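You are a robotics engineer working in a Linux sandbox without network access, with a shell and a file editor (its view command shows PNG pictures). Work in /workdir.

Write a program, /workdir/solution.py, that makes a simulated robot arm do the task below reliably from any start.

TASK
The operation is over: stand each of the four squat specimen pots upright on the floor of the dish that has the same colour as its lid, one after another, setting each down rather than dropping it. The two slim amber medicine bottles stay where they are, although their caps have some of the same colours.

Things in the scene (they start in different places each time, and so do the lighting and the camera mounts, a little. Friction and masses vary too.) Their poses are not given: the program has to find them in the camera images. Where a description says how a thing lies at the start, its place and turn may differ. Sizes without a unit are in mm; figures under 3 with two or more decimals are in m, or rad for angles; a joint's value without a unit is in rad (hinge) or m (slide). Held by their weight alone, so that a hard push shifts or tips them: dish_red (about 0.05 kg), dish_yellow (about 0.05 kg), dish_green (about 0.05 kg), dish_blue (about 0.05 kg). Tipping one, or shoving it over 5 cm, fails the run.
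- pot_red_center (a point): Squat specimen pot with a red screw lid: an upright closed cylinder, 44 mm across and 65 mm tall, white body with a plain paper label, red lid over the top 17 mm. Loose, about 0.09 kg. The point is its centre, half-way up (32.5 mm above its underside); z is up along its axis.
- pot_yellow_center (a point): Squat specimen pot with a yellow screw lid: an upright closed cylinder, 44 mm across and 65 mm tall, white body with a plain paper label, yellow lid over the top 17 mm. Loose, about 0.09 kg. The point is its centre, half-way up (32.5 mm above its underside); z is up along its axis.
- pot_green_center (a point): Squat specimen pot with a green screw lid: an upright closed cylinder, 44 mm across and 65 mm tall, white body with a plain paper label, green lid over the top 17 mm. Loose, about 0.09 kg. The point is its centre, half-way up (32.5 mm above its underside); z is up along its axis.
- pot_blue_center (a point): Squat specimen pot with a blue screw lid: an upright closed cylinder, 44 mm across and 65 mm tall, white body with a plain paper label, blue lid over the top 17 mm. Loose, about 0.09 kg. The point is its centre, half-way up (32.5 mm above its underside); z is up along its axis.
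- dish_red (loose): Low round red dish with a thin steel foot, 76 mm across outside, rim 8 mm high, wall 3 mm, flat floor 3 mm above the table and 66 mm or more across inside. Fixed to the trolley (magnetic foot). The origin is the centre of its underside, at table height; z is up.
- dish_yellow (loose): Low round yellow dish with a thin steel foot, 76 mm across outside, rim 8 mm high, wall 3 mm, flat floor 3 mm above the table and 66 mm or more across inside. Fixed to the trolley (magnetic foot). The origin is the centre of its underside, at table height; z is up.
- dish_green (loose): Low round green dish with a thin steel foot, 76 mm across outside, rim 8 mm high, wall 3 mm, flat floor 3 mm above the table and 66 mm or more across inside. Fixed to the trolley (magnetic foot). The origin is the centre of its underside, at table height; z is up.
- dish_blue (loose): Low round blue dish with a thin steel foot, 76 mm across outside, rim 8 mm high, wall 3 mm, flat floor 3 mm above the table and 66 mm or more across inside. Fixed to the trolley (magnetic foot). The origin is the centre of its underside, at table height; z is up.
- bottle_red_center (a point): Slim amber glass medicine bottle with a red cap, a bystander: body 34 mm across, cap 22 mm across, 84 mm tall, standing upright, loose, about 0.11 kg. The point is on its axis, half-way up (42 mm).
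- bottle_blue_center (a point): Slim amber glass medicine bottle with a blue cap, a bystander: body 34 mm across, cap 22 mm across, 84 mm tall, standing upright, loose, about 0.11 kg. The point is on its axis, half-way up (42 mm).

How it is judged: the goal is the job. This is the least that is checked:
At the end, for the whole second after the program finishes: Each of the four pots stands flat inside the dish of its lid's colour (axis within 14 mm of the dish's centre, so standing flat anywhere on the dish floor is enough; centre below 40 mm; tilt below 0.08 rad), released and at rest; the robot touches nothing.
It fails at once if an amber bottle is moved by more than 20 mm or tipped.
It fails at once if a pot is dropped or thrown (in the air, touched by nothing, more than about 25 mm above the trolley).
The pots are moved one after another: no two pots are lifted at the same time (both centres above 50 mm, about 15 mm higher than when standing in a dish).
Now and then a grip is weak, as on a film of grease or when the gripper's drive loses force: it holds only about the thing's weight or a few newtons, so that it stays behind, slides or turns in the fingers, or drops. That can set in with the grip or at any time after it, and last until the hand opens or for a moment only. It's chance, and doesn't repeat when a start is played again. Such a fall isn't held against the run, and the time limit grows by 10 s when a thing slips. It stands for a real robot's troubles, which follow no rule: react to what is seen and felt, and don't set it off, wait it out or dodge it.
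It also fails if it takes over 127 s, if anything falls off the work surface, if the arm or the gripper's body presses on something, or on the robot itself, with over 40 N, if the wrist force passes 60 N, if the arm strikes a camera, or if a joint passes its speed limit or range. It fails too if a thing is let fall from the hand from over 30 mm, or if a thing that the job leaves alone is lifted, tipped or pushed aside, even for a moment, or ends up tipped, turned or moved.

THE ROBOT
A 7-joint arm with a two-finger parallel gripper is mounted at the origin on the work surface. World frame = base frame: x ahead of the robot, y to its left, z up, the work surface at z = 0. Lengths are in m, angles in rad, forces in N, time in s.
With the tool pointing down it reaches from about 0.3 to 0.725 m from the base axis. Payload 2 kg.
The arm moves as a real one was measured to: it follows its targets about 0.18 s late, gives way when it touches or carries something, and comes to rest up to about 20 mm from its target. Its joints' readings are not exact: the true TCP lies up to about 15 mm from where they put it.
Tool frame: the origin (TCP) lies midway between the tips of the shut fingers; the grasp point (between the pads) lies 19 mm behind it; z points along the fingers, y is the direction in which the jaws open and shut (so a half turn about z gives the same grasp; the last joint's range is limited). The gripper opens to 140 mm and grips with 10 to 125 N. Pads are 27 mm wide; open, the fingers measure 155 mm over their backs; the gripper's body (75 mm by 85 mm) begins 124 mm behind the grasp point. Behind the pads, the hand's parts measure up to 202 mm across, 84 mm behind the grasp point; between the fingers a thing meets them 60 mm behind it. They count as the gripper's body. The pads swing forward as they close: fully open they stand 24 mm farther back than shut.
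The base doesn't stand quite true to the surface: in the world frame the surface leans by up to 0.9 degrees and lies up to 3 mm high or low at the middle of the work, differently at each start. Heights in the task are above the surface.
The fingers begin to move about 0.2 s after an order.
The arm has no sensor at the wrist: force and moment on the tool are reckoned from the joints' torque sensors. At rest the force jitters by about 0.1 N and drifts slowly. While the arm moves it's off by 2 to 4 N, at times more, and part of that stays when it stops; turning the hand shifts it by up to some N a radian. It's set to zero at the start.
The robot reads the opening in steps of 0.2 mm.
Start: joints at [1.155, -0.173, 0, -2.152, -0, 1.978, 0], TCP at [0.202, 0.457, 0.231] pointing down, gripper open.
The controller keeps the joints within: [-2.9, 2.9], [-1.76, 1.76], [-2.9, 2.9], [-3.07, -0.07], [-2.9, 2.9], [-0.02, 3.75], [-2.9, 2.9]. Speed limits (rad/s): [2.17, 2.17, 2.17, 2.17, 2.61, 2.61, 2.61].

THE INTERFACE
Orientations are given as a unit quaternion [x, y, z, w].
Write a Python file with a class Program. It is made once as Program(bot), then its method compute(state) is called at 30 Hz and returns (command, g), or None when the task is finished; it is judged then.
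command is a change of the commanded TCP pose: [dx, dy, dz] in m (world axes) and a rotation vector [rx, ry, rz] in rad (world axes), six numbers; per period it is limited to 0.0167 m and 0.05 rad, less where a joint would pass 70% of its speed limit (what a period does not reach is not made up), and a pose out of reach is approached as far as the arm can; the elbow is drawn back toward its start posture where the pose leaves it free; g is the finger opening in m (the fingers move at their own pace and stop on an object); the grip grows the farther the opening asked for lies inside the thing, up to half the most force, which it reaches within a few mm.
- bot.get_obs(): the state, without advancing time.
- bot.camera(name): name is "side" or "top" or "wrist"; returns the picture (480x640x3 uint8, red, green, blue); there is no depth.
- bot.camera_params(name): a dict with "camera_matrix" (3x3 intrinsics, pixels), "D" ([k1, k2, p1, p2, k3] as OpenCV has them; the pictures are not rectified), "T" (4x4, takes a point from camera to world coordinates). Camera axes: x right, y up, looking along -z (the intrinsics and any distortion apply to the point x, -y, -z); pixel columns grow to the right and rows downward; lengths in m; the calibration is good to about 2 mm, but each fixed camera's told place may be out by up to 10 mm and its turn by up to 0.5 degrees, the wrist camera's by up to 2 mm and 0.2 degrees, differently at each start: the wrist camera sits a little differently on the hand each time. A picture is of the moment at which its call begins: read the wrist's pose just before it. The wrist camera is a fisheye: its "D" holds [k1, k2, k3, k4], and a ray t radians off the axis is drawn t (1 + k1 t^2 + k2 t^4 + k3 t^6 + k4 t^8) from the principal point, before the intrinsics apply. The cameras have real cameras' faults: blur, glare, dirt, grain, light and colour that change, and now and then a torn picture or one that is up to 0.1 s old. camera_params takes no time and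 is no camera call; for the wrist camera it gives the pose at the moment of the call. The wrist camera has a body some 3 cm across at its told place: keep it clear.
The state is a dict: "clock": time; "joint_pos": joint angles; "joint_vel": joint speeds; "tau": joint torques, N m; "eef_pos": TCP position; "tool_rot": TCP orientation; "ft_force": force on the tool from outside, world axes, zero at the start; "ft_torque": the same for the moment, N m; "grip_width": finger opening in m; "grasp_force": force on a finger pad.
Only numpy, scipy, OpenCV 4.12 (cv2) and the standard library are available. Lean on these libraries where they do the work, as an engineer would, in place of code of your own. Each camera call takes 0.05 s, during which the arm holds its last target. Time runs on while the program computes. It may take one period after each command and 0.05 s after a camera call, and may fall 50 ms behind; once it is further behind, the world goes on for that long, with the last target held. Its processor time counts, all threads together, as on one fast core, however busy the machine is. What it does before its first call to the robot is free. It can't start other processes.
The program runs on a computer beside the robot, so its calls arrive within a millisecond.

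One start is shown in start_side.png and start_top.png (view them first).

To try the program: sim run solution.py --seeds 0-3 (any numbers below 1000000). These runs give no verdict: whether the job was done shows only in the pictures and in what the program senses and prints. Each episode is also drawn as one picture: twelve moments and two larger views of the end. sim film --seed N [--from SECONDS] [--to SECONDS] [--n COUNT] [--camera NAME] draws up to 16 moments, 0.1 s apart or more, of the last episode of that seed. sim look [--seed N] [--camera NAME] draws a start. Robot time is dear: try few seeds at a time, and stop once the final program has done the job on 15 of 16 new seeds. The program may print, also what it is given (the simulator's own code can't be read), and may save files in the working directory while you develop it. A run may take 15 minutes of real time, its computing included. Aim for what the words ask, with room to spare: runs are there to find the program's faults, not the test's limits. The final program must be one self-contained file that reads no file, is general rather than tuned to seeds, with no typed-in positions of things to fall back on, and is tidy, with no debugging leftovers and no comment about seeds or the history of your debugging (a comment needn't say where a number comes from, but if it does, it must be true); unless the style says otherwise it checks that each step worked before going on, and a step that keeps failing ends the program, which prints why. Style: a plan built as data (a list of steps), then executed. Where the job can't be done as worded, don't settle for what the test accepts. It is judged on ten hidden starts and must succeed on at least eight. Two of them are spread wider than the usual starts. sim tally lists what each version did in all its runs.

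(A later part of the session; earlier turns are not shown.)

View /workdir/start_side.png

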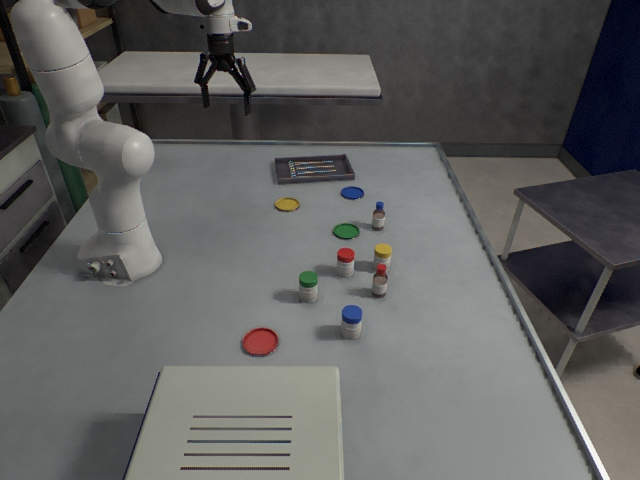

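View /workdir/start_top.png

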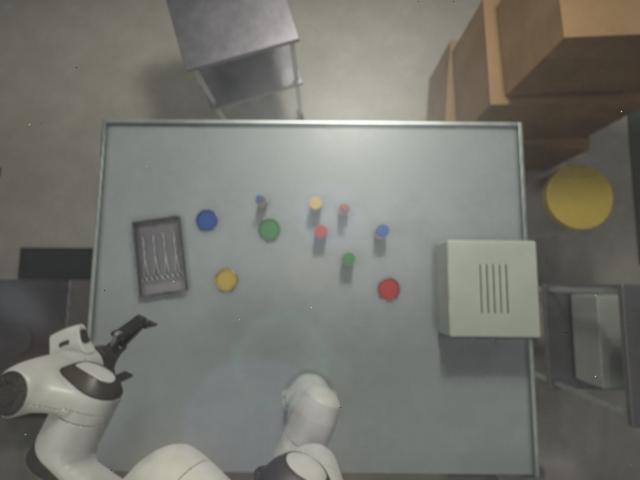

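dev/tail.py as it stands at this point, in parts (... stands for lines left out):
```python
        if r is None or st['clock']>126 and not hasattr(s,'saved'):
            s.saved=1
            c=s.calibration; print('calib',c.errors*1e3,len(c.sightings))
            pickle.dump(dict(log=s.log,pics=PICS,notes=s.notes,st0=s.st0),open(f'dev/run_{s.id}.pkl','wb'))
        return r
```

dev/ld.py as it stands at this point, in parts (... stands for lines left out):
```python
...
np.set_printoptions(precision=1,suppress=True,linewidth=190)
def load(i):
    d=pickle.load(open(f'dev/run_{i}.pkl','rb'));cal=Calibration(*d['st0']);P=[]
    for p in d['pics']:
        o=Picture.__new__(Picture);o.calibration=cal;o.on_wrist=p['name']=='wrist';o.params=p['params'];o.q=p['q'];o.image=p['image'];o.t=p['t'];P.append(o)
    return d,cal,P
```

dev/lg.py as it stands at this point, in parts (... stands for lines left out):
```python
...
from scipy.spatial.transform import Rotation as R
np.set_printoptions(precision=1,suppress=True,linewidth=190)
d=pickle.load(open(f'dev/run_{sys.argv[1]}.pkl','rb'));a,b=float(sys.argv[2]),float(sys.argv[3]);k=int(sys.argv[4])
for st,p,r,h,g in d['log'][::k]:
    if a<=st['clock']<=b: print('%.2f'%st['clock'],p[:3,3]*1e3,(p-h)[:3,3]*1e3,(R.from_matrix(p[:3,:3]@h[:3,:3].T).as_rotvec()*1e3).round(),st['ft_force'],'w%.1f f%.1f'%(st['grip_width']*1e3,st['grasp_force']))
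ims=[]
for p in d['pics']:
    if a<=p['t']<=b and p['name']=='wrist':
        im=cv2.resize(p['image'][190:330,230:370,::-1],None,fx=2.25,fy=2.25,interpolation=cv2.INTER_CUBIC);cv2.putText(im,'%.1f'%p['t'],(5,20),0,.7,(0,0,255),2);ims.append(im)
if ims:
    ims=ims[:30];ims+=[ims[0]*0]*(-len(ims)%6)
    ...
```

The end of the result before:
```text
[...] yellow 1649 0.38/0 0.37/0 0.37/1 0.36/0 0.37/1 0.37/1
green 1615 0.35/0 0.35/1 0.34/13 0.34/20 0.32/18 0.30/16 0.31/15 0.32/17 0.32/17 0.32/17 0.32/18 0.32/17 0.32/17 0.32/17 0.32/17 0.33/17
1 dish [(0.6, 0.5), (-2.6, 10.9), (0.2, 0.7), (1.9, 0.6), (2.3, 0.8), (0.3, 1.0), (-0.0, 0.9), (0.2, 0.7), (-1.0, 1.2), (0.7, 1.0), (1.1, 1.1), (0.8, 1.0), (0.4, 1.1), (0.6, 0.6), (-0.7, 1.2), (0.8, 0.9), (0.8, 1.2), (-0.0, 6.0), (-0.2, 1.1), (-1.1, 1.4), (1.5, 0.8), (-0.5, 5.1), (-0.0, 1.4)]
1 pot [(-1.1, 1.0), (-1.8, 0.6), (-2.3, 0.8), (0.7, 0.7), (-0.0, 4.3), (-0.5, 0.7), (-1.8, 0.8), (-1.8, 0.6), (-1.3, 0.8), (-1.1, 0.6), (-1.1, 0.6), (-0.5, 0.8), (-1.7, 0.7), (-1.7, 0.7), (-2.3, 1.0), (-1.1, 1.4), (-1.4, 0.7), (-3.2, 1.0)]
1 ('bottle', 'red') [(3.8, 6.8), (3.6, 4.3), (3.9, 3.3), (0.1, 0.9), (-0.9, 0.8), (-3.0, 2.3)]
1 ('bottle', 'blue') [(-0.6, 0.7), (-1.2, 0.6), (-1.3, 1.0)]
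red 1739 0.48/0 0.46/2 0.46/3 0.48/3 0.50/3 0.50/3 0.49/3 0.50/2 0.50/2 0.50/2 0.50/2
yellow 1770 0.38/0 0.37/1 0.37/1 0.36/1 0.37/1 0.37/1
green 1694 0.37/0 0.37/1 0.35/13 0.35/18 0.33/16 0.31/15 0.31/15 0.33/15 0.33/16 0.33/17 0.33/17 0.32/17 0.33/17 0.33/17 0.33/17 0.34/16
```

```bash
cd /workdir; cat > solution.py <<'E'
"""Stand four specimen pots in the dishes of their lids' colours.

The program surveys the trolley, calibrates the arm against what the wrist camera
sees, builds a list of steps for the pots and works through it, checking each step.
A pot that slips is set down, found again and picked up anew.

Poses are 4x4 matrices in the surface frame: the base frame, levelled so that the
surface is z = 0.  Lengths are in metres unless said otherwise.
"""
from collections import Counter, deque, namedtuple

import cv2
import numpy as np
from scipy.ndimage import gaussian_filter1d
from scipy.optimize import least_squares
from scipy.sparse import coo_matrix
from scipy.sparse.csgraph import dijkstra
from scipy.spatial.transform import Rotation

cv2.setNumThreads(1)

# ---------------------------------------------------------------- the things

# A thing's size, and that of its coloured top part as the cameras show it.
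Shape = namedtuple("Shape", "radius height colour_radius colour_from")
SHAPES = {
    "dish": Shape(0.038, 0.008, 0.037, 0.002),
    "pot": Shape(0.022, 0.065, 0.021, 0.048),
    "bottle": Shape(0.017, 0.084, 0.011, 0.070),
}
POT = SHAPES["pot"]
DISH_FLOOR = 0.003
HUES = {"red": 0.0, "yellow": 52.0, "green": 127.0, "blue": 225.0}
INVENTORY = [(kind, colour) for kind in ("dish", "pot") for colour in HUES]
INVENTORY += [("bottle", "red"), ("bottle", "blue")]

# ---------------------------------------------------------------- the robot

PERIOD = 1 / 30
LINKS = [(0, 0.333, 0), (0, 0, -1), (0, 0.316, 1), (0.0825, 0, 1),      # a, d, and twist
         (-0.0825, 0.384, -1), (0, 0, 1), (0.088, 0.107, 1)]            # in quarter turns
JOINT_LIMITS = np.array([[-2.9, -1.76, -2.9, -3.07, -2.9, -0.02, -2.9],
                         [2.9, 1.76, 2.9, -0.07, 2.9, 3.75, 2.9]])
REACH = (0.33, 0.71)
WORK_MIDDLE = np.array([np.mean(REACH), 0.0, 0.0])
WORK_HALF_SIZE = np.array([0.32, 0.46])

# Where the TCP goes to survey the work area, and the hand's turn there.
SURVEY_VIEWS = [((0.48, 0.27), 1.3), ((0.66, 0.0), 0.0), ((0.48, -0.27), -1.3),
                ((0.64, -0.16), -0.6), ((0.64, 0.18), 0.6), ((0.42, 0.0), 1.5)]
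SURVEY_HEIGHT = 0.17        # of the TCP
TRAVEL_HEIGHT = 0.125       # of the TCP, with an empty hand
GRIP_HEIGHT = 0.019         # of the TCP above the pot's underside
CARRY_LOW = 0.024           # of the pot's underside, on a way round the tall things
CARRY_HIGH = 0.108          # of the pot's underside, when there is no way round
OPEN, GRIP = 0.072, 0.030   # finger openings asked for
MOST_FAILURES = 5           # per pot

UP = np.array([0.0, 0.0, 1.0])


class StepFailed(Exception):
    """A step did not have the effect it should have had."""


# ---------------------------------------------------------------- geometry

def unit(vector):
    return vector / np.linalg.norm(vector)


def heading(angle):
    return np.array([np.cos(angle), np.sin(angle)])


def bearing(point):
    return np.arctan2(point[1], point[0])


def wrapped(angle):
    return (angle + np.pi) % (2 * np.pi) - np.pi


def pose_of(position, rotation):
    pose = np.eye(4)
    pose[:3, :3], pose[:3, 3] = rotation.as_matrix(), position
    return pose


def hand_turn(yaw, lean=0.0):
    """The hand pointing down, leant about the jaws' axis and turned about the vertical."""
    return Rotation.from_euler("yxz", [lean, np.pi, yaw])


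def hand_at(xy, z, yaw):
    return pose_of([xy[0], xy[1], z], hand_turn(yaw))


def yaw_of(pose):
    """The hand's turn about the vertical, counted within half a turn of its bearing."""
    ahead = bearing(pose[:2, 3])
    return ahead + wrapped(np.arctan2(pose[0, 1], -pose[1, 1]) - ahead)


def shifted(pose, offset):
    pose = pose.copy()
    pose[:3, 3] += offset
    return pose


def at_height(pose, z):
    return shifted(pose, (z - pose[2, 3]) * UP)


def difference(goal, pose):
    """The shift and the rotation vector that take pose to goal."""
    turn = Rotation.from_matrix(goal[:3, :3] @ pose[:3, :3].T)
    return np.r_[goal[:3, 3] - pose[:3, 3], turn.as_rotvec()]


def displaced(pose, change):
    """The pose after a shift and a rotation vector."""
    pose = shifted(pose, change[:3])
    pose[:3, :3] = Rotation.from_rotvec(change[3:]).as_matrix() @ pose[:3, :3]
    return pose


def link_poses(q):
    """The poses of the seven links, for joint angles of shape (..., 7)."""
    pose, poses = np.eye(4), []
    for i, (a, d, twist) in enumerate(LINKS):
        ca, sa = 1 - abs(twist), twist
        fixed = np.array([[1, 0, 0, a], [0, ca, -sa, -sa * d], [0, sa, ca, ca * d], [0, 0, 0, 1]])
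        turn = np.zeros(q.shape[:-1] + (4, 4))
        turn[..., 0, 0] = turn[..., 1, 1] = np.cos(q[..., i])
        turn[..., 1, 0] = np.sin(q[..., i])
        turn[..., 0, 1] = -turn[..., 1, 0]
        turn[..., 2, 2] = turn[..., 3, 3] = 1
        pose = pose @ fixed @ turn
        poses.append(pose)
    return poses


def jacobian(q, tcp):
    links = np.array(link_poses(q))
    axes = links[:, :3, 2]
    return np.c_[np.cross(axes, tcp - links[:, :3, 3]), axes].T


class Thing:
    """A pot, dish or bottle: the centre of its underside and the direction of its axis."""

    def __init__(self, kind, colour, foot, axis=UP):
        self.kind, self.colour, self.shape = kind, colour, SHAPES[kind]
        self.foot, self.axis = np.array(foot, float), np.array(axis, float)

    @property
    def xy(self):
        return self.foot[:2]

    @property
    def tilt(self):
        return np.arccos(np.clip(self.axis[2], -1, 1))

    @property
    def lying(self):
        return self.tilt > 0.9

    def along(self, height):
        return self.foot + height * self.axis

    def centre(self):
        return self.along(self.shape.height / 2)

    def colour_centre(self):
        return self.along((self.shape.colour_from + self.shape.height) / 2)

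    def moved_to(self, xy):
        return Thing(self.kind, self.colour, [xy[0], xy[1], self.foot[2]], self.axis)


def resting_pot(colour, lid_xy, tip=(0.0, 0.0), floor=0.0):
    """A pot tipped by a level rotation vector, with its lowest point on a floor."""
    axis = Rotation.from_rotvec([tip[0], tip[1], 0]).apply(UP)
    foot_xy = lid_xy - axis[:2] * (POT.colour_from + POT.height) / 2
    foot_z = floor + POT.radius * np.hypot(*axis[:2]) - min(0, POT.height * axis[2])
    return Thing("pot", colour, np.r_[foot_xy, foot_z], axis)


# ---------------------------------------------------------------- calibration

class Calibration:
    """Bundle adjustment of the joints' offsets, the wrist camera's mount, the base's
    lean and the places of the things, from the wrist camera's sightings of them."""

    PRIOR = np.r_[[0.008] * 7, [0.0012] * 3, [0.002] * 3, 0.002, 0.008, 0.008]
    SIGHTING_NOISE = 0.0015

    def __init__(self, state, camera_pose):
        to_flange = np.linalg.inv(link_poses(np.array(state["joint_pos"]))[-1])
        self.flange_tool = to_flange @ pose_of(state["eef_pos"], Rotation.from_quat(state["tool_rot"]))
        self.flange_camera = to_flange @ camera_pose
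        self.sightings = []
        self.adopt(np.zeros(len(self.PRIOR)))

    def adopt(self, errors):
        self.errors = errors
        self.mount = self.flange_camera @ pose_of(errors[7:10], Rotation.from_rotvec(errors[10:13]))
        lean = Rotation.from_rotvec([errors[14], errors[15], 0])
        self.base = pose_of(WORK_MIDDLE - lean.apply(WORK_MIDDLE) + errors[13] * UP, lean)

    def flange(self, q):
        return self.base @ link_poses(q + self.errors[:7])[-1]

    def tool(self, q):
        return self.flange(q) @ self.flange_tool

    def camera(self, q):
        return self.flange(q) @ self.mount

    def add(self, thing, picture, seen):
        ray = picture.pose[:3, :3].T @ (seen.colour_centre() - picture.eye)
        self.sightings.append((thing, picture.q, unit(ray)))

    def solve(self):
        seen, joints, rays = zip(*self.sightings)
        things = list(dict.fromkeys(seen))
        index = [things.index(thing) for thing in seen]
        heights = [thing.colour_centre()[2] for thing in seen]
        noise = self.SIGHTING_NOISE * np.array([[3 if thing.kind == "bottle" else 1] for thing in seen])
        views, view = np.unique(joints, axis=0, return_inverse=True)
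        n = len(self.PRIOR)

        def misfit(x):
            self.adopt(x[:n])
            poses = self.camera(views)[view.ravel()]
            points = np.c_[x[n:].reshape(-1, 2)[index], heights]
            expected = np.einsum("nji,nj->ni", poses[:, :3, :3], points - poses[:, :3, 3])
            expected /= np.linalg.norm(expected, axis=1, keepdims=True)
            return np.r_[((expected - rays) / noise).ravel(), x[:n] / self.PRIOR]

        start = np.concatenate([self.errors] + [thing.xy for thing in things])
        fit = least_squares(misfit, start, loss="soft_l1", x_scale=0.005, ftol=1e-4, max_nfev=25)
        self.adopt(fit.x[:n])
        for thing, xy in zip(things, fit.x[n:].reshape(-1, 2)):
            thing.foot[:2] = xy


# ---------------------------------------------------------------- vision

CIRCLE = heading(np.linspace(0, 2 * np.pi, 36, endpoint=False)).T

# The edge of a coloured patch, as points on the level plane at height z, seen from eye.
Outline = namedtuple("Outline", "eye z points")


class Picture:
    """One frame of a camera, or the median of three, which removes tears and some grain."""

    def __init__(self, bot, name, calibration, steady=True):
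        self.calibration, self.on_wrist = calibration, name == "wrist"
        self.params = bot.camera_params(name)
        joints, images = zip(*[(bot.get_obs()["joint_pos"], bot.camera(name)) for _ in range(3 if steady else 1)])
        self.q, self.image = np.mean(joints, axis=0), images[0]
        if steady:
            a, b, c = images
            self.image = np.maximum(np.minimum(a, b), np.minimum(np.maximum(a, b), c))
        self.white = self.surface_colour()

    @property
    def pose(self):
        return self.calibration.camera(self.q) if self.on_wrist else self.params["T"]

    @property
    def eye(self):
        return self.pose[:3, 3]

    def surface_colour(self):
        samples = self.plan_view(WORK_MIDDLE, WORK_HALF_SIZE, 0.02).reshape(-1, 3)
        brightness = samples.sum(axis=1)
        return np.float32(np.maximum(np.median(samples[brightness >= np.median(brightness)], axis=0), 1))

    def plan_view(self, centre, half_size, cell, pose=None):
        """The picture redrawn on a level plane, with x along the columns and y along the rows."""
        pose = self.pose if pose is None else pose
        half_size = np.broadcast_to(half_size, 2)
        corner = centre - np.r_[half_size, 0]
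        to_ray = (pose[:3, :3] * [1, -1, -1]).T @ np.c_[[cell, 0, 0], [0, cell, 0], corner - pose[:3, 3]]
        lens = cv2.fisheye if self.on_wrist else cv2
        maps = lens.initUndistortRectifyMap(
            self.params["camera_matrix"], self.params["D"], np.eye(3), np.linalg.inv(to_ray),
            tuple(round(2 * half / cell) for half in half_size), cv2.CV_32FC1)
        return cv2.remap(self.image, *maps, cv2.INTER_LINEAR)

    def strength(self, colour, *view):
        """How saturated each pixel of a plan view is in one hue, with the surface taken as grey."""
        r, g, b = cv2.split(cv2.GaussianBlur(np.float32(self.plan_view(*view)), (0, 0), 1.0) / self.white)
        chroma, hue = cv2.cartToPolar(r - (g + b) / 2, 0.866 * (g - b), angleInDegrees=True)
        off = (hue - HUES[colour] + 180) % 360 - 180
        if colour in ("red", "yellow"):     # amber glass lies between these two hues
            off = np.where((off > 0) == (colour == "red"), 1.7 * off, off)
        brightness = np.maximum(np.maximum(r, g), np.maximum(b, 0.3))
        return np.clip((36 - np.abs(off)) / 14, 0, 1) * chroma / brightness

    def outlines(self, colour, centre, half_size, cell, least_area, holes=False):
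        """The outlines of the patches of one colour round a point, each at half its strength."""
        strength = self.strength(colour, centre, half_size, cell)
        count, labels, stats, _ = cv2.connectedComponentsWithStats(np.uint8(strength > 0.10))
        least, eye, found = least_area / cell ** 2, self.eye, []
        for label in 1 + np.flatnonzero(stats[1:count, cv2.CC_STAT_AREA] > least):
            left, top = np.maximum(stats[label, :2] - 3, 0)
            box = np.s_[top:top + stats[label, 3] + 6, left:left + stats[label, 2] + 6]
            patch = np.uint8(labels[box] == label)
            level = np.percentile(strength[box][patch > 0], 80)
            if level < 0.125:
                continue
            mask = cv2.dilate(patch, np.ones((5, 5))) & (strength[box] > level / 2)
            mode = cv2.RETR_LIST if holes else cv2.RETR_EXTERNAL
            for contour in cv2.findContours(mask, mode, cv2.CHAIN_APPROX_NONE)[0]:
                if cv2.contourArea(contour) > least:
                    edge = contour[::max(1, round(0.003 / cell)), 0] + [left, top]
                    found.append(Outline(eye, centre[2], centre[:2] - half_size + edge * cell))
        return found

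    def clear_of_hand(self, outline):
        """Which points of an outline are seen past the fingertips, on the camera's side."""
        tool = self.calibration.tool(self.q)
        rays = (np.c_[outline.points, np.full(len(outline.points), outline.z)] - outline.eye) @ tool[:3, :3]
        tip = (tool[:3, 3] - outline.eye) @ tool[:3, :3] - [0.02, 0, 0]
        return rays[:, 0] * tip[2] < tip[0] * rays[:, 2]


def outside(outline, thing, radius, heights):
    """How far, in mm, each point of an outline lies outside the silhouette of a length of a thing."""
    eye = outline.eye
    x, y, z = thing.axis
    across = np.array([[1 - x * x / (1 + z), -x * y / (1 + z), -x], [-x * y / (1 + z), 1 - y * y / (1 + z), -y]])
    rays = np.concatenate([radius * CIRCLE @ across + thing.along(height) - eye for height in heights])
    drawn = eye[:2] + rays[:, :2] * (outline.z - eye[2]) / rays[:, 2:]
    return 1000 * (outline.points @ CIRCLE.T - (drawn @ CIRCLE.T).max(axis=0)).max(axis=1)


def outside_colour(outline, thing):
    shape = thing.shape
    return outside(outline, thing, shape.colour_radius, (shape.colour_from, shape.height))


def behind(outline, z):
    """The place at height z that lies behind the middle of an outline."""
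    ray = np.r_[outline.points.mean(axis=0), outline.z] - outline.eye
    return (outline.eye + ray * (z - outline.eye[2]) / ray[2])[:2]


def fit_small(misfit, count, loss, rounds):
    """Robust least squares over corrections whose natural size is about one."""
    fit = least_squares(lambda x: misfit(x - 10), np.full(count, 10.0), loss=loss,
                        diff_step=0.005, ftol=0.003, max_nfev=rounds)
    return fit.x - 10, fit.fun


def match(thing, outline):
    """Slide an upright thing to fit an outline.  Returns it and the errors of size and form in mm."""
    if thing.kind == "bottle":      # the cap's colour runs into the glass, so only its far end counts
        outward = outline.points @ unit(outline.points.mean(axis=0) - outline.eye[:2])
        outline = outline._replace(points=outline.points[outward > outward.max() - 0.022])
    thing = thing.moved_to(behind(outline, thing.colour_centre()[2]))
    size = np.median(outside_colour(outline, thing))
    if abs(size) > 8 or len(outline.points) < 8:
        return thing, abs(size), np.inf
    x, misfit = fit_small(lambda x: outside_colour(outline, thing.moved_to(thing.xy + x[:2] / 1000)) - size - x[2],
                          3, "soft_l1", 8)
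    return thing.moved_to(thing.xy + x[:2] / 1000), abs(size + x[2]), np.percentile(abs(misfit), 90)


def sight(picture, thing, within):
    """An upright thing as one picture shows it near its supposed place, if it is in full view."""
    radius, best = thing.shape.colour_radius, None
    for outline in picture.outlines(thing.colour, thing.along(thing.shape.height),
                                    radius + within + 0.02, 0.001, radius ** 2):
        seen, size_error, form_error = match(thing, outline)
        distance = np.linalg.norm(seen.xy - thing.xy)
        if size_error < 3.5 and form_error < (2.5 if thing.kind == "bottle" else 1.7) and distance < within:
            best, within = seen, distance
    return best


def candidates(picture, kind, colour):
    """Everything in one picture that could be a given upright thing, the likeliest first."""
    model, scored = Thing(kind, colour, WORK_MIDDLE), []
    for outline in picture.outlines(colour, model.along(model.shape.height), WORK_HALF_SIZE, 0.0025,
                                    model.shape.colour_radius ** 2):
        seen, size_error, form_error = match(model, outline)
        if size_error < 6 and form_error < 6:
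            scored.append((size_error + form_error, seen))
    return [seen for _, seen in sorted(scored, key=lambda item: item[0])]


class PairFit:
    """Fits a pot and the dish of its colour together, since their patches may run into one."""

    def __init__(self, dish, bottle):
        self.dish, self.bottle = dish, bottle
        self.patches, self.views = [], []

    def add(self, picture, centre, half_size):
        kept = []
        for outline in picture.outlines(self.dish.colour, np.r_[centre, 0.03], half_size, 0.0015, 1.5e-4, holes=True):
            keep = picture.clear_of_hand(outline)
            if self.bottle:
                keep &= outside(outline, self.bottle, self.bottle.shape.radius, (0, self.bottle.shape.height)) > 5
            if keep.sum() > 8:
                kept.append(outline._replace(points=outline.points[keep]))
        if kept:
            self.patches += kept
            self.views.append(kept[0]._replace(points=np.concatenate([outline.points for outline in kept])))

    @staticmethod
    def distances(view, pot, dish):
        """How far outside the visible part of the lid, and of the dish, a view's points lie."""
        body = outside(view, pot, POT.radius, (0, POT.colour_from))
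        lid = outside_colour(view, pot)
        if pot.axis @ (view.eye - pot.along(POT.colour_from)) < 0:
            lid = np.maximum(lid, -body)
        return lid, np.maximum(outside_colour(view, dish), -body)

    def misfit(self, pot, dish):
        return np.concatenate([np.minimum(*self.distances(view, pot, dish)) for view in self.views])

    def cost(self, pot, dish, cap=4):
        return np.mean(np.minimum(abs(self.misfit(pot, dish)), cap) ** 2)

    def views_showing(self, pot, dish):
        """In how many views a good part of the lid's edge is where it should be."""
        pairs = [self.distances(view, pot, dish) for view in self.views]
        return sum(np.sum((abs(lid) < 2.5) & (rest > lid)) >= 15 for lid, rest in pairs)

    def refine(self, lid_xy, tip, floor, may_tip):
        def pair(x):
            x = np.r_[x, np.zeros(7 - len(x))]
            return (resting_pot(self.dish.colour, lid_xy + x[:2] / 1000, tip + x[4:6] / 30, floor + x[6] / 1000),
                    self.dish.moved_to(self.dish.xy + x[2:4] / 1000))

        x = np.zeros(7 if may_tip else 4)
        for scale in (5.0, 1.5):
            x = x + fit_small(lambda dx: np.r_[self.misfit(*pair(x + dx)) / scale, (x + dx)[6:] / 3],
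                              len(x), "cauchy", 10)[0]
        return pair(x)

    def standing_in_dish(self):
        """The pot and the dish, supposing that the one stands in the other."""
        return self.refine(self.dish.xy, np.zeros(2), DISH_FLOOR, may_tip=False)

    def anywhere(self, last_place):
        """The pot, standing, leaning or lying, and the dish."""
        starts = []
        for tip in [np.zeros(2)] + list(np.pi / 2 * CIRCLE[::3]):
            z = resting_pot(self.dish.colour, np.zeros(2), tip).colour_centre()[2]
            places = [behind(patch, z) for patch in self.patches]
            places += [last_place + reach * side for side in CIRCLE[::6] for reach in (0.015, 0.04)]
            cost, xy = min((self.cost(resting_pot(self.dish.colour, xy, tip), self.dish, 12), tuple(xy))
                           for xy in places)
            starts.append((cost, np.array(xy), tip))
        starts = starts[:1] + sorted(starts[1:], key=lambda start: start[0])[:4]
        fits = [self.refine(xy, tip, DISH_FLOOR / 2, may_tip=True) for _, xy, tip in starts]
        pot, dish = min(fits, key=lambda fit: self.cost(*fit))
        if pot.tilt < 0.15:
            pot = resting_pot(pot.colour, pot.colour_centre()[:2], floor=DISH_FLOOR / 2)
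        return pot, dish


class LidWatch:
    """Notices a held pot moving in the fingers, from the wrist camera's view of its lid."""

    INTERVAL = 0.14
    MOST_LOST = 0.08

    def __init__(self, picture, pot):
        self.colour = pot.colour
        self.view = (pot.colour_centre(), 0.048, 0.0015, picture.pose)
        strength = picture.strength(self.colour, *self.view)
        rows, columns = np.indices(strength.shape) * 0.0015 - 0.048
        points = pot.colour_centre()[:2] + np.c_[columns.ravel(), rows.ravel()]
        distance = outside_colour(Outline(picture.eye, pot.colour_centre()[2], points), pot).reshape(strength.shape)
        self.core = distance < -8
        self.lid = (distance < 4) & (strength > np.median(strength[self.core]) / 2)

    def lost(self, picture):
        """The share of the lid's patch that is no longer covered by its colour."""
        strength = picture.strength(self.colour, *self.view)
        covered = cv2.findNonZero(np.uint8(self.lid & (strength > max(0.04, np.median(strength[self.core]) / 2))))
        if covered is None:
            return 1.0
        hull = cv2.fillConvexPoly(np.zeros(strength.shape, np.uint8), cv2.convexHull(covered), 1)
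        return 1 - hull[self.lid].mean()


# ---------------------------------------------------------------- planning

def hand_points(opening):
    """Points on the fingers, their linkage and the gripper's body, in the tool frame."""
    gap = opening / 2
    back = np.arange(0, 0.241, 0.015)
    half_thickness = np.interp(back, [0.065, 0.10, 0.143], [0.0135, 0.02, 0.04])
    outer = np.interp(back, [0.035, 0.06, 0.08, 0.105, 0.15, 0.18],
                      [gap + 0.008, gap + 0.02, gap + 0.034, gap + 0.048, 0.065, 0.045])
    return np.array([[x, side * y, -b]
                     for b, half, out in zip(back, half_thickness, outer)
                     for y in (np.linspace(gap, out, 3) if b < 0.075 else np.linspace(0.008, out, 5))
                     for x in (-half, half) for side in (-1, 1)])


def clearance(pose, points, things):
    """The least gap between the hand's points at a pose and some things."""
    points = points @ pose[:3, :3].T + pose[:3, 3]
    gaps = [np.inf]
    for thing in things:
        offset = points - thing.centre()
        axial = offset @ thing.axis
        radial = np.linalg.norm(offset - np.outer(axial, thing.axis), axis=1)
        gaps.append(np.maximum(radial - thing.shape.radius, abs(axial) - thing.shape.height / 2).min())
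    return min(gaps)


def half_span(things):
    """How far to the left and right the ground is known to be free of other furniture."""
    return max(abs(thing.xy[1]) for thing in things) + 0.04


def roomiest(poses, others, arm):
    """The reachable pose that keeps the open hand clearest, with the least turning."""
    points = hand_points(OPEN)
    tall = [thing for thing in others if thing.kind != "dish"]
    dishes = [thing for thing in others if thing.kind == "dish"]
    span = max(half_span(others), abs(poses[0][1, 3]) + 0.04)

    def merit(pose):
        overhang = max(0, abs(points @ pose[1, :3] + pose[1, 3]).max() - span)
        return (min(clearance(pose, points, tall), 0.035) + 0.3 * min(clearance(pose, points, dishes), 0.02)
                - 0.3 * overhang - 0.003 * abs(yaw_of(pose) - yaw_of(arm.pose)))

    for pose in sorted(poses, key=merit, reverse=True):
        if clearance(pose, points, tall) > 0.002 and arm.can_reach(pose):
            return pose
    raise StepFailed("there is no room for the hand within the arm's reach")


def grasps(pot):
    """Poses of the hand round a pot.  A lying one is taken from the side of its lid,
    so that the hand leans as far the other way once the pot is upright."""
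    if not pot.lying:
        tip = Rotation.align_vectors([pot.axis], [UP])[0]
        return [pose_of(pot.along(GRIP_HEIGHT), tip * hand_turn(bearing(pot.xy) + turn))
                for turn in np.linspace(-1.6, 1.6, 25)]
    poses = []
    for lean in (0.78, 0.62):
        for yaw, sense in ((bearing(pot.axis), 1), (bearing(pot.axis) + np.pi, -1)):
            turn = hand_turn(yaw, -sense * lean)
            pose = pose_of(pot.centre() + turn.apply(UP) * 0.0065 / np.cos(lean), turn)
            if abs(wrapped(yaw - bearing(pot.xy))) < 2.0:
                poses.append(pose)
    return poses


def placings(held, dish):
    """Poses of the hand that stand a held pot, given in the tool frame, on a dish's floor."""
    lean = np.arctan2(held.axis[0], -held.axis[2])
    most = 1.6 if abs(lean) < 0.4 else 2.3
    turns = [hand_turn(bearing(dish.xy) + turn, lean) for turn in np.linspace(-most, most, 25)]
    return [pose_of(dish.along(DISH_FLOOR) - turn.apply(held.foot), turn) for turn in turns]


def route(start, goal, others):
    """A way for a held pot round the other things, and whether it is roomy enough to go low."""
    cell, hand_radius = 0.01, 0.036
    places = np.array([start, goal] + [thing.xy for thing in others])
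    low, high = places.min(axis=0) - [0.12, 0.02], places.max(axis=0) + [0.12, 0.03]
    grid = np.stack(np.meshgrid(*map(np.arange, low, high, (cell, cell)), indexing="ij"), axis=-1)
    nodes, ids = grid.reshape(-1, 2), np.arange(grid[..., 0].size).reshape(grid.shape[:2])

    def gap(points, dishes):
        return np.min([np.linalg.norm(points - thing.centre()[:2], axis=1) - hand_radius
                       - (0.04 if thing.lying else thing.shape.radius)
                       for thing in others if (thing.kind == "dish") == dishes], axis=0)

    radius, tall_gap = np.linalg.norm(nodes, axis=1), gap(nodes, False)
    cost = (1 + 30 * np.clip(1 - tall_gap / 0.045, 0, None) ** 3 + 30 * (tall_gap < 0.02)
            + 4 * (gap(nodes, True) < 0) + 60 * ((radius < REACH[0]) | (radius > REACH[1])))
    pairs = [(ids[1:], ids[:-1]), (ids[:, 1:], ids[:, :-1]),
             (ids[1:, 1:], ids[:-1, :-1]), (ids[1:, :-1], ids[:-1, 1:])]
    a, b = (np.concatenate([pair[i].ravel() for pair in pairs]) for i in (0, 1))
    weights = (cost[a] + cost[b]) * np.linalg.norm(nodes[a] - nodes[b], axis=1)
    first, node = (np.linalg.norm(nodes - end, axis=1).argmin() for end in (start, goal))
    graph = coo_matrix((weights, (a, b)), shape=(len(nodes),) * 2).tocsr()
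    previous = dijkstra(graph, directed=False, indices=first, return_predecessors=True)[1]
    way = [goal]
    while node != first and (node := previous[node]) != first:
        way.append(nodes[node])
    way = gaussian_filter1d(np.pad([start] + way[::-1], ((8, 8), (0, 0)), mode="edge"), 2.0, axis=0, mode="nearest")
    needed = np.clip(gap(np.array([start, goal]), False).min() - 0.003, 0.008, 0.018)
    return way, gap(way, False).min() >= needed


def viewpoints(target, pose, span):
    """Poses from which the wrist camera sees a place slantwise and past the fingers:
    the nearest one first, and each further one well round from those before."""
    angles = [angle for angle in bearing(target) + np.linspace(-2.6, 2.6, 21)
              if 0.36 < np.linalg.norm(target + 0.22 * heading(angle)) < 0.69
              and abs(target[1] + 0.22 * np.sin(angle)) < span]
    while angles:
        angle = min(angles, key=lambda angle: np.linalg.norm(target + 0.22 * heading(angle) - pose[:2, 3])
                    + 0.2 * max(0, abs(angle - yaw_of(pose)) - 0.9))
        xy = target + 0.22 * heading(angle)
        yaw = np.clip(np.clip(yaw_of(pose), angle - 0.9, angle + 0.9), bearing(xy) - 2, bearing(xy) + 2)
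        pose = hand_at(xy, TRAVEL_HEIGHT, yaw)
        yield pose
        angles = [other for other in angles if abs(other - angle) > 0.9]


# ---------------------------------------------------------------- motion

class Arm:
    """Motions, as generators of commands.

    Friction holds each joint back by a roughly constant angle, so the target sent leads
    the reference by that angle in the direction each joint has to go.  An integral term
    takes up what is left once the reference stands still."""

    FRICTION = np.array([0.003, 0.018, 0.005, 0.020, 0.012, 0.017, 0.015])
    MOST_INTEGRAL = np.array([0.02] * 3 + [0.06] * 3)
    MOST_FORCE = 22.0

    def __init__(self, bot, calibration):
        self.bot, self.calibration = bot, calibration
        self.opening = OPEN
        self.restart()
        self.home = self.q
        self.sent = self.read_pose
        self.lead, self.integral = np.zeros(7), np.zeros(6)

    def sense(self):
        self.state = self.bot.get_obs()
        self.q = np.array(self.state["joint_pos"])
        self.read_pose = pose_of(self.state["eef_pos"], Rotation.from_quat(self.state["tool_rot"]))
        self.pose = self.calibration.tool(self.q)

    def restart(self):
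        """Take the present pose as the reference."""
        self.sense()
        self.reference = self.pose
        self.rest_force = np.array(self.state["ft_force"])

    def can_reach(self, goal):
        """Whether the joints stay well within their limits at a pose."""
        q = self.q
        for _ in range(40):
            pose = self.calibration.tool(q)
            error, matrix = difference(goal, pose), jacobian(q, pose[:3, 3])
            error[5] = yaw_of(goal) - yaw_of(pose) if abs(error[5]) > 1 else error[5]
            if np.linalg.norm(error) < 0.002:
                return bool(np.all((q > JOINT_LIMITS[0] + 0.1) & (q < JOINT_LIMITS[1] - 0.1)) and q[3] < -0.7)
            inverse = np.linalg.pinv(matrix, rcond=0.01)
            change = inverse @ error + 0.2 * np.linalg.norm(error) * (np.eye(7) - inverse @ matrix) @ (self.home - q)
            q = q + change / max(1, abs(change).max() / 0.25)
        return False

    def step(self, reference, integrate=False):
        self.reference = reference
        wanted = reference @ np.linalg.inv(self.pose) @ self.read_pose
        error, matrix = difference(wanted, self.read_pose), jacobian(self.q, self.read_pose[:3, 3])
        lead = self.FRICTION * np.clip(np.linalg.pinv(matrix) @ error / 0.004, -1, 1)
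        self.lead += np.clip(0.5 * (lead - self.lead), -0.008, 0.008)
        self.integral += PERIOD * (3 * error if integrate else -2 * self.integral)
        self.integral = np.clip(self.integral, -self.MOST_INTEGRAL, self.MOST_INTEGRAL)
        command = difference(displaced(wanted, matrix @ self.lead + self.integral), self.sent)
        command /= max(1, np.linalg.norm(command[:3]) / 0.016, np.linalg.norm(command[3:]) / 0.048,
                       abs(np.linalg.pinv(matrix) @ command).max() / 0.047)
        self.sent = displaced(self.sent, command)
        yield command
        self.sense()

    def wait(self, seconds):
        for _ in range(round(seconds / PERIOD)):
            yield np.zeros(6)
            self.sense()

    def relax(self):
        """Stop where the hand is, and stop pushing."""
        self.restart()
        self.integral[:] = 0
        for _ in range(5):
            yield from self.step(self.reference)

    def come_to_rest(self):
        for _ in range(20):
            before = self.pose
            yield from self.wait(0.1)
            change = difference(self.pose, before)
            if np.linalg.norm(change[:3]) < 0.0004 and np.linalg.norm(change[3:]) < 0.0012:
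                return

    def move(self, goal, speed=0.35, tolerance=0.008, via=None, watch=None):
        """Go to a pose, straight or along the points via; watch is called every period."""
        self.restart()
        start = self.pose
        way = np.array([start[:3, 3], goal[:3, 3]] if via is None else via)
        run = np.r_[0, np.cumsum(np.linalg.norm(np.diff(way, axis=0), axis=1))]
        spin = yaw_of(goal) - yaw_of(start)
        wrist_spin = spin - bearing(way[-1]) + bearing(way[0])
        spun = Rotation.from_rotvec(spin * UP).as_matrix()
        lean = Rotation.from_matrix(spun.T @ goal[:3, :3] @ start[:3, :3].T).as_rotvec()
        seconds = max(1.5 * run[-1] / speed, np.sqrt(6 * run[-1] / 0.7), 0.2,
                      1.3 * max(abs(spin), abs(wrist_spin)) + 2 * np.linalg.norm(lean))
        for t in np.linspace(0, 1, int(seconds / PERIOD) + 2)[1:]:
            share = t * t * (3 - 2 * t)
            turn = Rotation.from_rotvec(share * spin * UP) * Rotation.from_rotvec(share * lean)
            position = [np.interp(share * run[-1], run, column) for column in way.T]
            yield from self.step(pose_of(position, turn * Rotation.from_matrix(start[:3, :3])))
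            self.guard(watch)
        for tick in range(75):
            error = difference(goal, self.pose)
            if np.linalg.norm(error[:3]) < tolerance and np.linalg.norm(error[3:]) < 0.01 + 5 * tolerance:
                return
            yield from self.step(goal, integrate=tick > 8)
            self.guard(watch)
        if np.linalg.norm(error[:3]) > tolerance + 0.003:
            raise StepFailed(f"the arm stays {1000 * np.linalg.norm(error[:3]):.0f} mm from its goal")

    def guard(self, watch):
        if np.linalg.norm(self.state["ft_force"] - self.rest_force) > self.MOST_FORCE:
            raise StepFailed("the hand has run into something")
        if watch:
            watch()

    def lower_until_touch(self, lowest):
        """Creep down until the hand is pushed back or is at the lowest height; True on a touch."""
        free = self.state["ft_force"][2]
        forces = deque([free] * 3, maxlen=3)
        while self.pose[2, 3] > lowest and self.reference[2, 3] > lowest - 0.02:
            yield from self.step(shifted(self.reference, -0.02 * PERIOD * UP))
            forces.append(self.state["ft_force"][2])
            if np.mean(forces) - free > 6:
                return True
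        return False

    def fingers(self, opening):
        """Ask for an opening and wait until the fingers have stopped."""
        self.opening = opening
        yield from self.wait(0.3)
        for _ in range(15):
            before = self.state["grip_width"]
            yield from self.wait(0.1)
            if abs(self.state["grip_width"] - before) < 0.0005:
                return


# ---------------------------------------------------------------- the job

Step = namedtuple("Step", "action colour")
FETCH = ("approach", "grasp", "carry", "set_down", "confirm")
RECOVER = ("let_go", "find")


class Program:
    def __init__(self, bot):
        self.bot = bot
        self.calibration = Calibration(bot.get_obs(), bot.camera_params("wrist")["T"])
        self.arm = Arm(bot, self.calibration)
        self.things = {}
        self.held = self.lid_watch = self.placing = None
        self.next_watch = 0.0
        self.commands = self.run()

    def compute(self, state):
        command = next(self.commands, None)
        return None if command is None else (command, self.arm.opening)

    def say(self, text):
        print(f"{self.bot.get_obs()['clock']:5.1f} s  {text}")

    def run(self):
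        try:
            yield from self.survey()
        except StepFailed as why:
            self.say(f"giving up: {why}")
            return
        plan = [Step(action, colour) for colour in self.order() for action in FETCH]
        failures, placed = Counter(), []
        while plan:
            step = plan.pop(0)
            try:
                yield from getattr(self, step.action)(step.colour)
            except StepFailed as why:
                self.say(f"{step.action} {step.colour} failed: {why}")
                failures[step.colour] += 1
                if failures[step.colour] >= MOST_FAILURES:
                    self.say(f"giving up: the {step.colour} pot has failed {MOST_FAILURES} times")
                    return
                placed = [colour for colour in placed if colour != step.colour]
                plan = self.replan(plan, step.colour, placed)
                continue
            if step.action == "confirm":
                placed.append(step.colour)
                self.say(f"the {step.colour} pot stands in its dish")
        self.say("done")

    def order(self):
        """The colours, each time the nearest pot among those that can be carried low."""
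        things, here, order = dict(self.things), self.arm.pose[:2, 3], []
        while len(order) < len(HUES):
            def drawback(colour):
                pot, dish = things["pot", colour], things["dish", colour]
                roomy = route(pot.xy, dish.xy, [t for t in things.values() if t not in (pot, dish)])[1]
                return not roomy, np.linalg.norm(pot.xy - here)

            colour = min((colour for colour in HUES if colour not in order), key=drawback)
            here = things["dish", colour].xy
            things["pot", colour] = things["pot", colour].moved_to(here)
            order.append(colour)
        return order

    def replan(self, plan, colour, placed):
        """Start one pot afresh, and at the end look again at placed pots near the mishap."""
        rest = [step for step in plan if step.colour != colour]
        near = [Step("confirm", other) for other in set(placed)
                if np.linalg.norm(self.things["dish", other].xy - self.arm.pose[:2, 3]) < 0.09]
        return [Step(action, colour) for action in RECOVER + FETCH] + rest + [s for s in near if s not in rest]

    def others(self, *excluded):
        return [thing for thing in self.things.values() if thing not in excluded]

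    # ------------------------------------------------------------ looking

    def look_from(self, pose):
        yield from self.arm.move(pose, tolerance=0.006)
        yield from self.arm.come_to_rest()
        return Picture(self.bot, "wrist", self.calibration)

    def survey(self):
        """Find all the things, from the top camera and as many wrist views as it takes."""
        pictures = [Picture(self.bot, "top", self.calibration)]
        for count, (xy, yaw) in enumerate(SURVEY_VIEWS, 1):
            pictures.append((yield from self.look_from(hand_at(xy, SURVEY_HEIGHT, yaw))))
            if count >= 3:
                for key in INVENTORY:
                    if key not in self.things:
                        self.identify(key, pictures, needed=2 if count < 5 else 1)
                if len(self.things) == len(INVENTORY):
                    self.calibration.solve()
                    return
        raise StepFailed("cannot find " + ", ".join(f"the {colour} {kind}" for kind, colour in INVENTORY
                                                     if (kind, colour) not in self.things))

    def identify(self, key, pictures, needed):
        """Find a thing in any of the pictures, and have enough wrist pictures confirm it."""
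        for source in pictures:
            for thing in candidates(source, *key):
                seen = [(picture, sight(picture, thing, 0.055)) for picture in pictures if picture.on_wrist]
                seen = [(picture, there) for picture, there in seen if there]
                if len(seen) < needed:
                    continue
                thing = thing.moved_to(np.median([there.xy for _, there in seen], axis=0))
                if all(np.linalg.norm(thing.xy - other.xy) > 0.035 for other in self.things.values()):
                    self.things[key] = thing
                    for picture, there in seen:
                        self.calibration.add(thing, picture, there)
                    return

    def refresh(self, picture):
        """Bring the places of the nearby things, and the calibration, up to date."""
        for key, thing in list(self.things.items()):
            if thing.tilt > 0 or np.linalg.norm(thing.xy - picture.eye[:2]) > 0.3:
                continue
            seen = sight(picture, thing, 0.03)
            if seen:
                if thing.kind != "bottle" and np.linalg.norm(seen.xy - thing.xy) > 0.006:
                    thing = self.things[key] = seen
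                self.calibration.add(thing, picture, seen)
        self.calibration.solve()

    def watch_pot(self):
        if self.arm.state["grip_width"] < 0.036:
            raise StepFailed("the pot has left the fingers")
        if self.arm.state["clock"] >= self.next_watch:
            if self.pot_has_moved():
                raise StepFailed("the pot is slipping in the fingers")
            self.next_watch = self.arm.state["clock"] + LidWatch.INTERVAL

    def pot_has_moved(self):
        """True if two frames running say so, since one may be torn."""
        return all(self.lid_watch.lost(Picture(self.bot, "wrist", self.calibration, steady=False))
                   > LidWatch.MOST_LOST for _ in range(2))

    def pair_fit(self, colour):
        return PairFit(self.things["dish", colour], self.things.get(("bottle", colour)))

    # ------------------------------------------------------------ the steps

    def approach(self, colour):
        pot = self.things["pot", colour]
        grasp = roomiest(grasps(pot), self.others(pot), self.arm)
        self.refresh((yield from self.look_from(at_height(grasp, TRAVEL_HEIGHT))))

    def grasp(self, colour):
        pot, arm = self.things["pot", colour], self.arm
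        grasp = roomiest(grasps(pot), self.others(pot), arm)
        yield from arm.move(shifted(grasp, 0.078 * (UP if pot.lying else pot.axis)), tolerance=0.004)
        yield from arm.move(grasp, speed=0.1, tolerance=0.0025)
        yield from arm.fingers(GRIP)
        if not 0.038 < arm.state["grip_width"] < 0.048:
            raise StepFailed(f"the fingers closed to {1000 * arm.state['grip_width']:.0f} mm")
        turn, tcp = arm.pose[:3, :3], arm.pose[:3, 3]
        in_jaws = np.array([1, 0, 1])       # the jaws centre the pot and square it up
        self.held = Thing("pot", colour, (pot.foot - tcp) @ turn * in_jaws, unit(pot.axis @ turn * in_jaws))
        gripped = Thing("pot", colour, tcp + turn @ self.held.foot, turn @ self.held.axis)
        self.lid_watch = LidWatch(Picture(self.bot, "wrist", self.calibration), gripped)
        if not self.lid_watch.lid.any():
            raise StepFailed("no lid is to be seen between the fingers")

    def carry(self, colour):
        pot, dish, arm = self.things["pot", colour], self.things["dish", colour], self.arm
        others = self.others(pot, dish)
        self.placing = roomiest(placings(self.held, dish), others, arm)
        way, roomy = route(arm.pose[:2, 3], self.placing[:2, 3], others)
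        low = self.placing[2, 3] - DISH_FLOOR + CARRY_LOW
        height = low if roomy and not pot.lying else low + CARRY_HIGH - CARRY_LOW
        yield from arm.move(at_height(arm.pose, height), 0.2, 0.005, watch=self.watch_pot)
        yield from arm.move(at_height(self.placing, height), 0.22, 0.003 if height == low else 0.006,
                            via=np.c_[way, np.full(len(way), height)], watch=self.watch_pot)
        if height > low:
            yield from arm.move(at_height(self.placing, low), 0.2, 0.003, watch=self.watch_pot)

    def set_down(self, colour):
        arm, floor = self.arm, self.placing[2, 3]
        touched = yield from arm.lower_until_touch(floor - 0.006)
        above = arm.pose[2, 3] - floor
        yield from arm.relax()
        if touched and above > 0.004 and not self.pot_has_moved():
            raise StepFailed(f"the pot touched something {1000 * above:.0f} mm above the dish's floor")
        yield from self.release(colour)

    def release(self, colour):
        """Open the fingers as far as the neighbours allow, and rise."""
        arm, others = self.arm, self.others(self.things["pot", colour])
        tall = [thing for thing in others if thing.kind != "dish"]
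        yield from arm.fingers(next((opening for opening in (OPEN, 0.064)
                                     if clearance(arm.pose, hand_points(opening), tall) > 0.006), 0.056))
        if self.held:
            foot = arm.pose @ np.r_[self.held.foot, 1]
            self.things["pot", colour] = Thing("pot", colour, [foot[0], foot[1], DISH_FLOOR])
            self.held = None
        yield from arm.move(at_height(arm.pose, TRAVEL_HEIGHT), speed=0.2)
        arm.opening = OPEN

    def confirm(self, colour):
        dish, pair = self.things["dish", colour], self.pair_fit(colour)
        for pose in viewpoints(dish.xy, self.arm.pose, half_span(self.others())):
            pair.add((yield from self.look_from(pose)), dish.xy, 0.12)
            if not pair.views:
                continue
            pot, dish = pair.standing_in_dish()
            if pair.views_showing(pot, dish) and pair.cost(pot, dish) < 5 and np.linalg.norm(pot.xy - dish.xy) < 0.009:
                self.things["pot", colour] = pot
                return
        raise StepFailed("the pot is not seen standing well inside its dish")

    def let_go(self, colour):
        """Put down whatever is still in the hand, and get clear."""
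        arm = self.arm
        yield from arm.relax()
        if arm.opening == GRIP and arm.state["grip_width"] > 0.036:
            if arm.pose[2, 3] > POT.height + GRIP_HEIGHT:
                spot = self.free_spot(self.things["pot", colour])
                yield from arm.move(at_height(spot, arm.pose[2, 3]), speed=0.2)
                yield from arm.move(at_height(spot, POT.height + 0.005), speed=0.2)
            yield from arm.lower_until_touch(GRIP_HEIGHT)
            yield from arm.relax()
        yield from self.release(colour)

    def free_spot(self, pot):
        """The nearest pose at which the hand, turned as it is, can stand a pot on the surface."""
        others, points, here = self.others(pot), hand_points(OPEN), at_height(self.arm.pose, GRIP_HEIGHT)
        for reach in np.arange(0, 0.4, 0.02):
            for side in CIRCLE[::2]:
                spot = shifted(here, np.r_[reach * side, 0])
                xy = spot[:2, 3]
                if (REACH[0] < np.linalg.norm(xy) < REACH[1] and abs(xy[1]) < half_span(others)
                        and all(np.linalg.norm(xy - thing.xy) > 0.075 for thing in others)
                        and clearance(spot, points, others) > 0.01):
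                    return spot
        raise StepFailed("there is no free spot to put the pot down")

    def find(self, colour):
        """Find a pot after a mishap, however it has come to rest, and whatever it has moved."""
        last_place, pair = self.things["pot", colour].centre()[:2], self.pair_fit(colour)
        for pose in viewpoints(last_place, self.arm.pose, half_span(self.others())):
            picture = yield from self.look_from(pose)
            self.refresh(picture)
            pair.add(picture, WORK_MIDDLE[:2], WORK_HALF_SIZE)
            if len(pair.views) < 2:
                continue
            pot, dish = pair.anywhere(last_place)
            if pair.views_showing(pot, dish) >= 2 and pair.cost(pot, dish) < 6:
                self.things["pot", colour] = pot
                if np.linalg.norm(dish.xy - self.things["dish", colour].xy) > 0.003:
                    self.things["dish", colour] = dish
                self.say(f"found the {colour} pot again, tilted by {pot.tilt:.2f} rad")
                return
        raise StepFailed("the pot is not to be seen")
E
cat > dev/tail.py <<'E'

import pickle, time, traceback
np.set_printoptions(precision=1,suppress=True,linewidth=170)
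_P=Program; _PI=Picture.__init__; PICS=[]; LOST=[]
def _init(s,*a,**k):
    _PI(s,*a,**k); PICS.append(dict(t=a[0].get_obs()['clock'],name=a[1],q=s.q,params=s.params,image=s.image,pose=s.pose,steady=k.get('steady',True)))
Picture.__init__=_init
_L=LidWatch.lost
def _lost(s,p):
    r=_L(s,p); LOST.append(r); return r
LidWatch.lost=_lost
_S=PairFit.standing_in_dish
def _sid(s):
    p,d=_S(s); print('        confirm off',(p.xy-d.xy)*1e3,'dishmoved',(d.xy-s.dish.xy)*1e3,'cost %.1f'%s.cost(p,d),'views',s.views_showing(p,d),len(s.views)); return p,d
PairFit.standing_in_dish=_sid
_A=PairFit.anywhere
def _any(s,l):
    p,d=_A(s,l); print('        any foot',p.foot*1e3,'rel',(p.centre()[:2]-l)*1e3,'axis',p.axis*100,'dishmoved',(d.xy-s.dish.xy)*1e3,'cost %.1f'%s.cost(p,d),'views',s.views_showing(p,d),len(s.views)); return p,d
PairFit.anywhere=_any
_T=Arm.lower_until_touch
def _t(s,l):
    r=yield from _T(s,l); s.tinfo=(r,s.pose[:3,3].copy()); return r
Arm.lower_until_touch=_t
class Program(_P):
    def __init__(s,bot):
        super().__init__(bot); s.log=[]; s.notes=[]; s.st0=(bot.get_obs(),bot.camera_params('wrist')['T']); s.mc={}; s.act=None; s.fmin=99; s.zmax=0
        s.id='%d'%(abs(bot.camera_params('top')['T'][:3,3]@[1e4,1e5,1e6])%100000); print('id',s.id); s.hp={}
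        for a in set(FETCH+RECOVER): setattr(s,a,s.wrap(a,getattr(s,a)))
    def wrap(s,a,f):
        def g(c):
            s.act=(a,c); s.note(a+' '+c)
            if a=='carry': LOST.clear(); s.fmin=99; s.zmax=0
            try: yield from f(c)
            finally:
                if a=='carry': s.cinfo='lostmax %.0f fmin %.0f zmax %.0f'%(100*max(LOST+[0]),s.fmin,s.zmax*1e3)
                if a=='set_down': print('       ',c,s.cinfo,'touch',s.arm.tinfo[0],(s.arm.tinfo[1]-s.placing[:3,3])*1e3)
                if a=='let_go': print('       ',getattr(s,'cinfo',''),np.round(100*np.array(LOST[-8:])))
        return g
    def note(s,t): s.notes.append((s.bot.get_obs()['clock'],t,{k:(v.foot.copy(),v.axis.copy()) for k,v in s.things.items()},s.calibration.errors.copy()))
    def say(s,t): super().say(t); s.note(t)
    def compute(s,st):
        try: r=super().compute(st)
        except Exception: print(traceback.format_exc()); r=None
        s.log.append((st,s.arm.pose,s.arm.reference,s.arm.reference,s.arm.opening,s.act))
        s.fmin=min(s.fmin,st['grasp_force']); s.zmax=max(s.zmax,s.arm.pose[2,3])
        if s.act and s.arm.pose[2,3]<.1:
            w=round(st['grip_width'],3)
            if w not in s.hp: s.hp[w]=hand_points(w)
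            c=clearance(s.arm.pose,s.hp[w],[t for k,t in s.things.items() if k[0]!='dish' and k!=('pot',s.act[1])]); s.mc[s.act[0]]=min(s.mc.get(s.act[0],999),round(c*1e3))
        if r is None or st['clock']>126 and not hasattr(s,'saved'):
            s.saved=1
            c=s.calibration; print('calib',c.errors*1e3,len(c.sightings),'clear',s.mc)
            keep=[p if p['steady'] else dict(p,image=p['image'][150:370,190:410].copy()) for p in PICS]
            pickle.dump(dict(log=s.log,pics=keep,notes=s.notes,st0=s.st0),open(f'dev/run_{s.id}.pkl','wb'))
        return r
E
sed -i "s/o.t=p\['t'\];/o.t=p['t'];o.white=o.surface_colour();/; s/for p in d\['pics'\]:/for p in d['pics']:\n        if not p.get('steady',True): continue/" dev/ld.py
sed -i "s/for st,p,r,h,g in/for st,p,r,h,g,*act in/; s/p\['image'\]\[190:330,230:370,::-1\]/(p['image'][190:330,230:370,::-1] if p['steady'] else p['image'][40:180,40:180,::-1])/" dev/lg.py
cat > dev/t4.py <<'E'
exec(open('dev/ld.py').read())
for i in sys.argv[1:]:
    d,cal,P=load(i)
    p=Program.__new__(Program);p.calibration=cal;p.things={}
    t=time.time()
    for k in INVENTORY: p.identify(k,P[:4],2)
    print(time.time()-t,[k for k in INVENTORY if k not in p.things]);cal.solve();print(time.time()-t,cal.errors*1e3,Counter((s[0].kind,s[0].colour) for s in cal.sightings).values())
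    class B:
        def get_obs(s): return d['log'][200][0]
    p.arm=Arm(B(),cal)
    for c in HUES:
        if ('pot',c) not in p.things: continue
        t=time.time();pot=p.things['pot',c];g=roomiest(grasps(pot),p.others(pot),p.arm);print(c,yaw_of(g),time.time()-t,route(pot.xy,p.things['dish',c].xy,p.others(pot,p.things['dish',c]))[1],time.time()-t)
        pf=p.pair_fit(c)
        for x in P[1:4]: pf.add(x,WORK_MIDDLE[:2],WORK_HALF_SIZE)
        t=time.time();a,b=pf.anywhere(pot.xy+.01);print('   ',(a.foot-pot.foot)*1e3,a.tilt,(b.xy-pf.dish.xy)*1e3,pf.cost(a,b),pf.views_showing(a,b),time.time()-t)
    pot=resting_pot('red',np.array([.5,0]),(1.57,0))
    for g in grasps(pot): print(pot.axis,g[:3,2]*100,g[:3,3]*1e3,p.arm.can_reach(g))
E
python3 dev/t4.py 12612 93494
```

```text
0.41913557052612305 []
0.4952504634857178 [ -0.    6.1  -4.  -10.3  16.4   0.9  -8.7  -0.4   1.1   0.1   0.9  -0.1   0.2  -0.3   1.5  -8.1] dict_values([2, 3, 3, 3, 3, 2, 3, 3, 3, 3])
red -0.3693517711614286 0.012694835662841797 True 0.017751693725585938
    [-2.3 -6.1 -1.4] 0.15973360080114282 [ 0.1 -0. ] 4.022343227192669 2 0.39441704750061035
yellow -0.9392625487194775 0.012406349182128906 True 0.01715373992919922
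    [-0.7 -0.1  1.5] 0.0 [ 0.1 -0.3] 1.6859118077346142 2 0.49327969551086426
green -1.0380567644872059 0.015067577362060547 True 0.02092909812927246
    [ 4.6  7.4 -0.9] 0.1875395117042936 [ 0.2 -0.1] 2.0492444169796484 3 0.5211822986602783
blue -1.5836191885398623 0.011859416961669922 True 0.016274690628051758
    [-0.4 -1.8  1.5] 0.0 [-0.   0.1] 3.6427690247362596 2 0.4583134651184082
[ 0. -1.  0.] [ -0.   70.3 -71.1] [500.   30.4  15.5] True
[ 0. -1.  0.] [  0.   70.3 -71.1] [500.   30.4  15.5] True
[ 0. -1.  0.] [ -0.   58.1 -81.4] [500.   28.6  15.5] True
[ 0. -1.  0.] [  0.   58.1 -81.4] [500.   28.6  15.5] True
0.39576268196105957 [('pot', 'blue')]
0.46715593338012695 [ -0.    5.8  -1.3 -12.6  15.3   0.7 -14.5  -0.4  -0.1  -0.    0.4  -0.8   0.2  -0.1   0.7   0.9] dict_values([3, 2, 2, 2, 3, 2, 3, 3, 3])
red -1.0505192212517505 0.011687517166137695 True 0.016208887100219727
    [ 26.  -29.6   7.2] 0.6787297923181108 [-0.3 -0. ] 1.514529512387459 3 0.3708176612854004
yellow -1.6219808035363164 0.009126424789428711 True 0.012736797332763672
    [ 2.5 -7.9  1.5] 0.0 [-0.1  0.2] 5.212302889077347 1 0.28652119636535645
green -0.9572167069411929 0.011113405227661133 True 0.0155487060546875
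    [-10.5 -13.5   0.8] 0.2952441497413768 [1.3 0.4] 2.6991053711032733 3 0.32958507537841797
[ 0. -1.  0.] [ -0.   70.3 -71.1] [500.   30.4  15.5] True
[ 0. -1.  0.] [  0.   70.3 -71.1] [500.   30.4  15.5] True
[ 0. -1.  0.] [ -0.   58.1 -81.4] [500.   28.6  15.5] True
[ 0. -1.  0.] [  0.   58.1 -81.4] [500.   28.6  15.5] True
```

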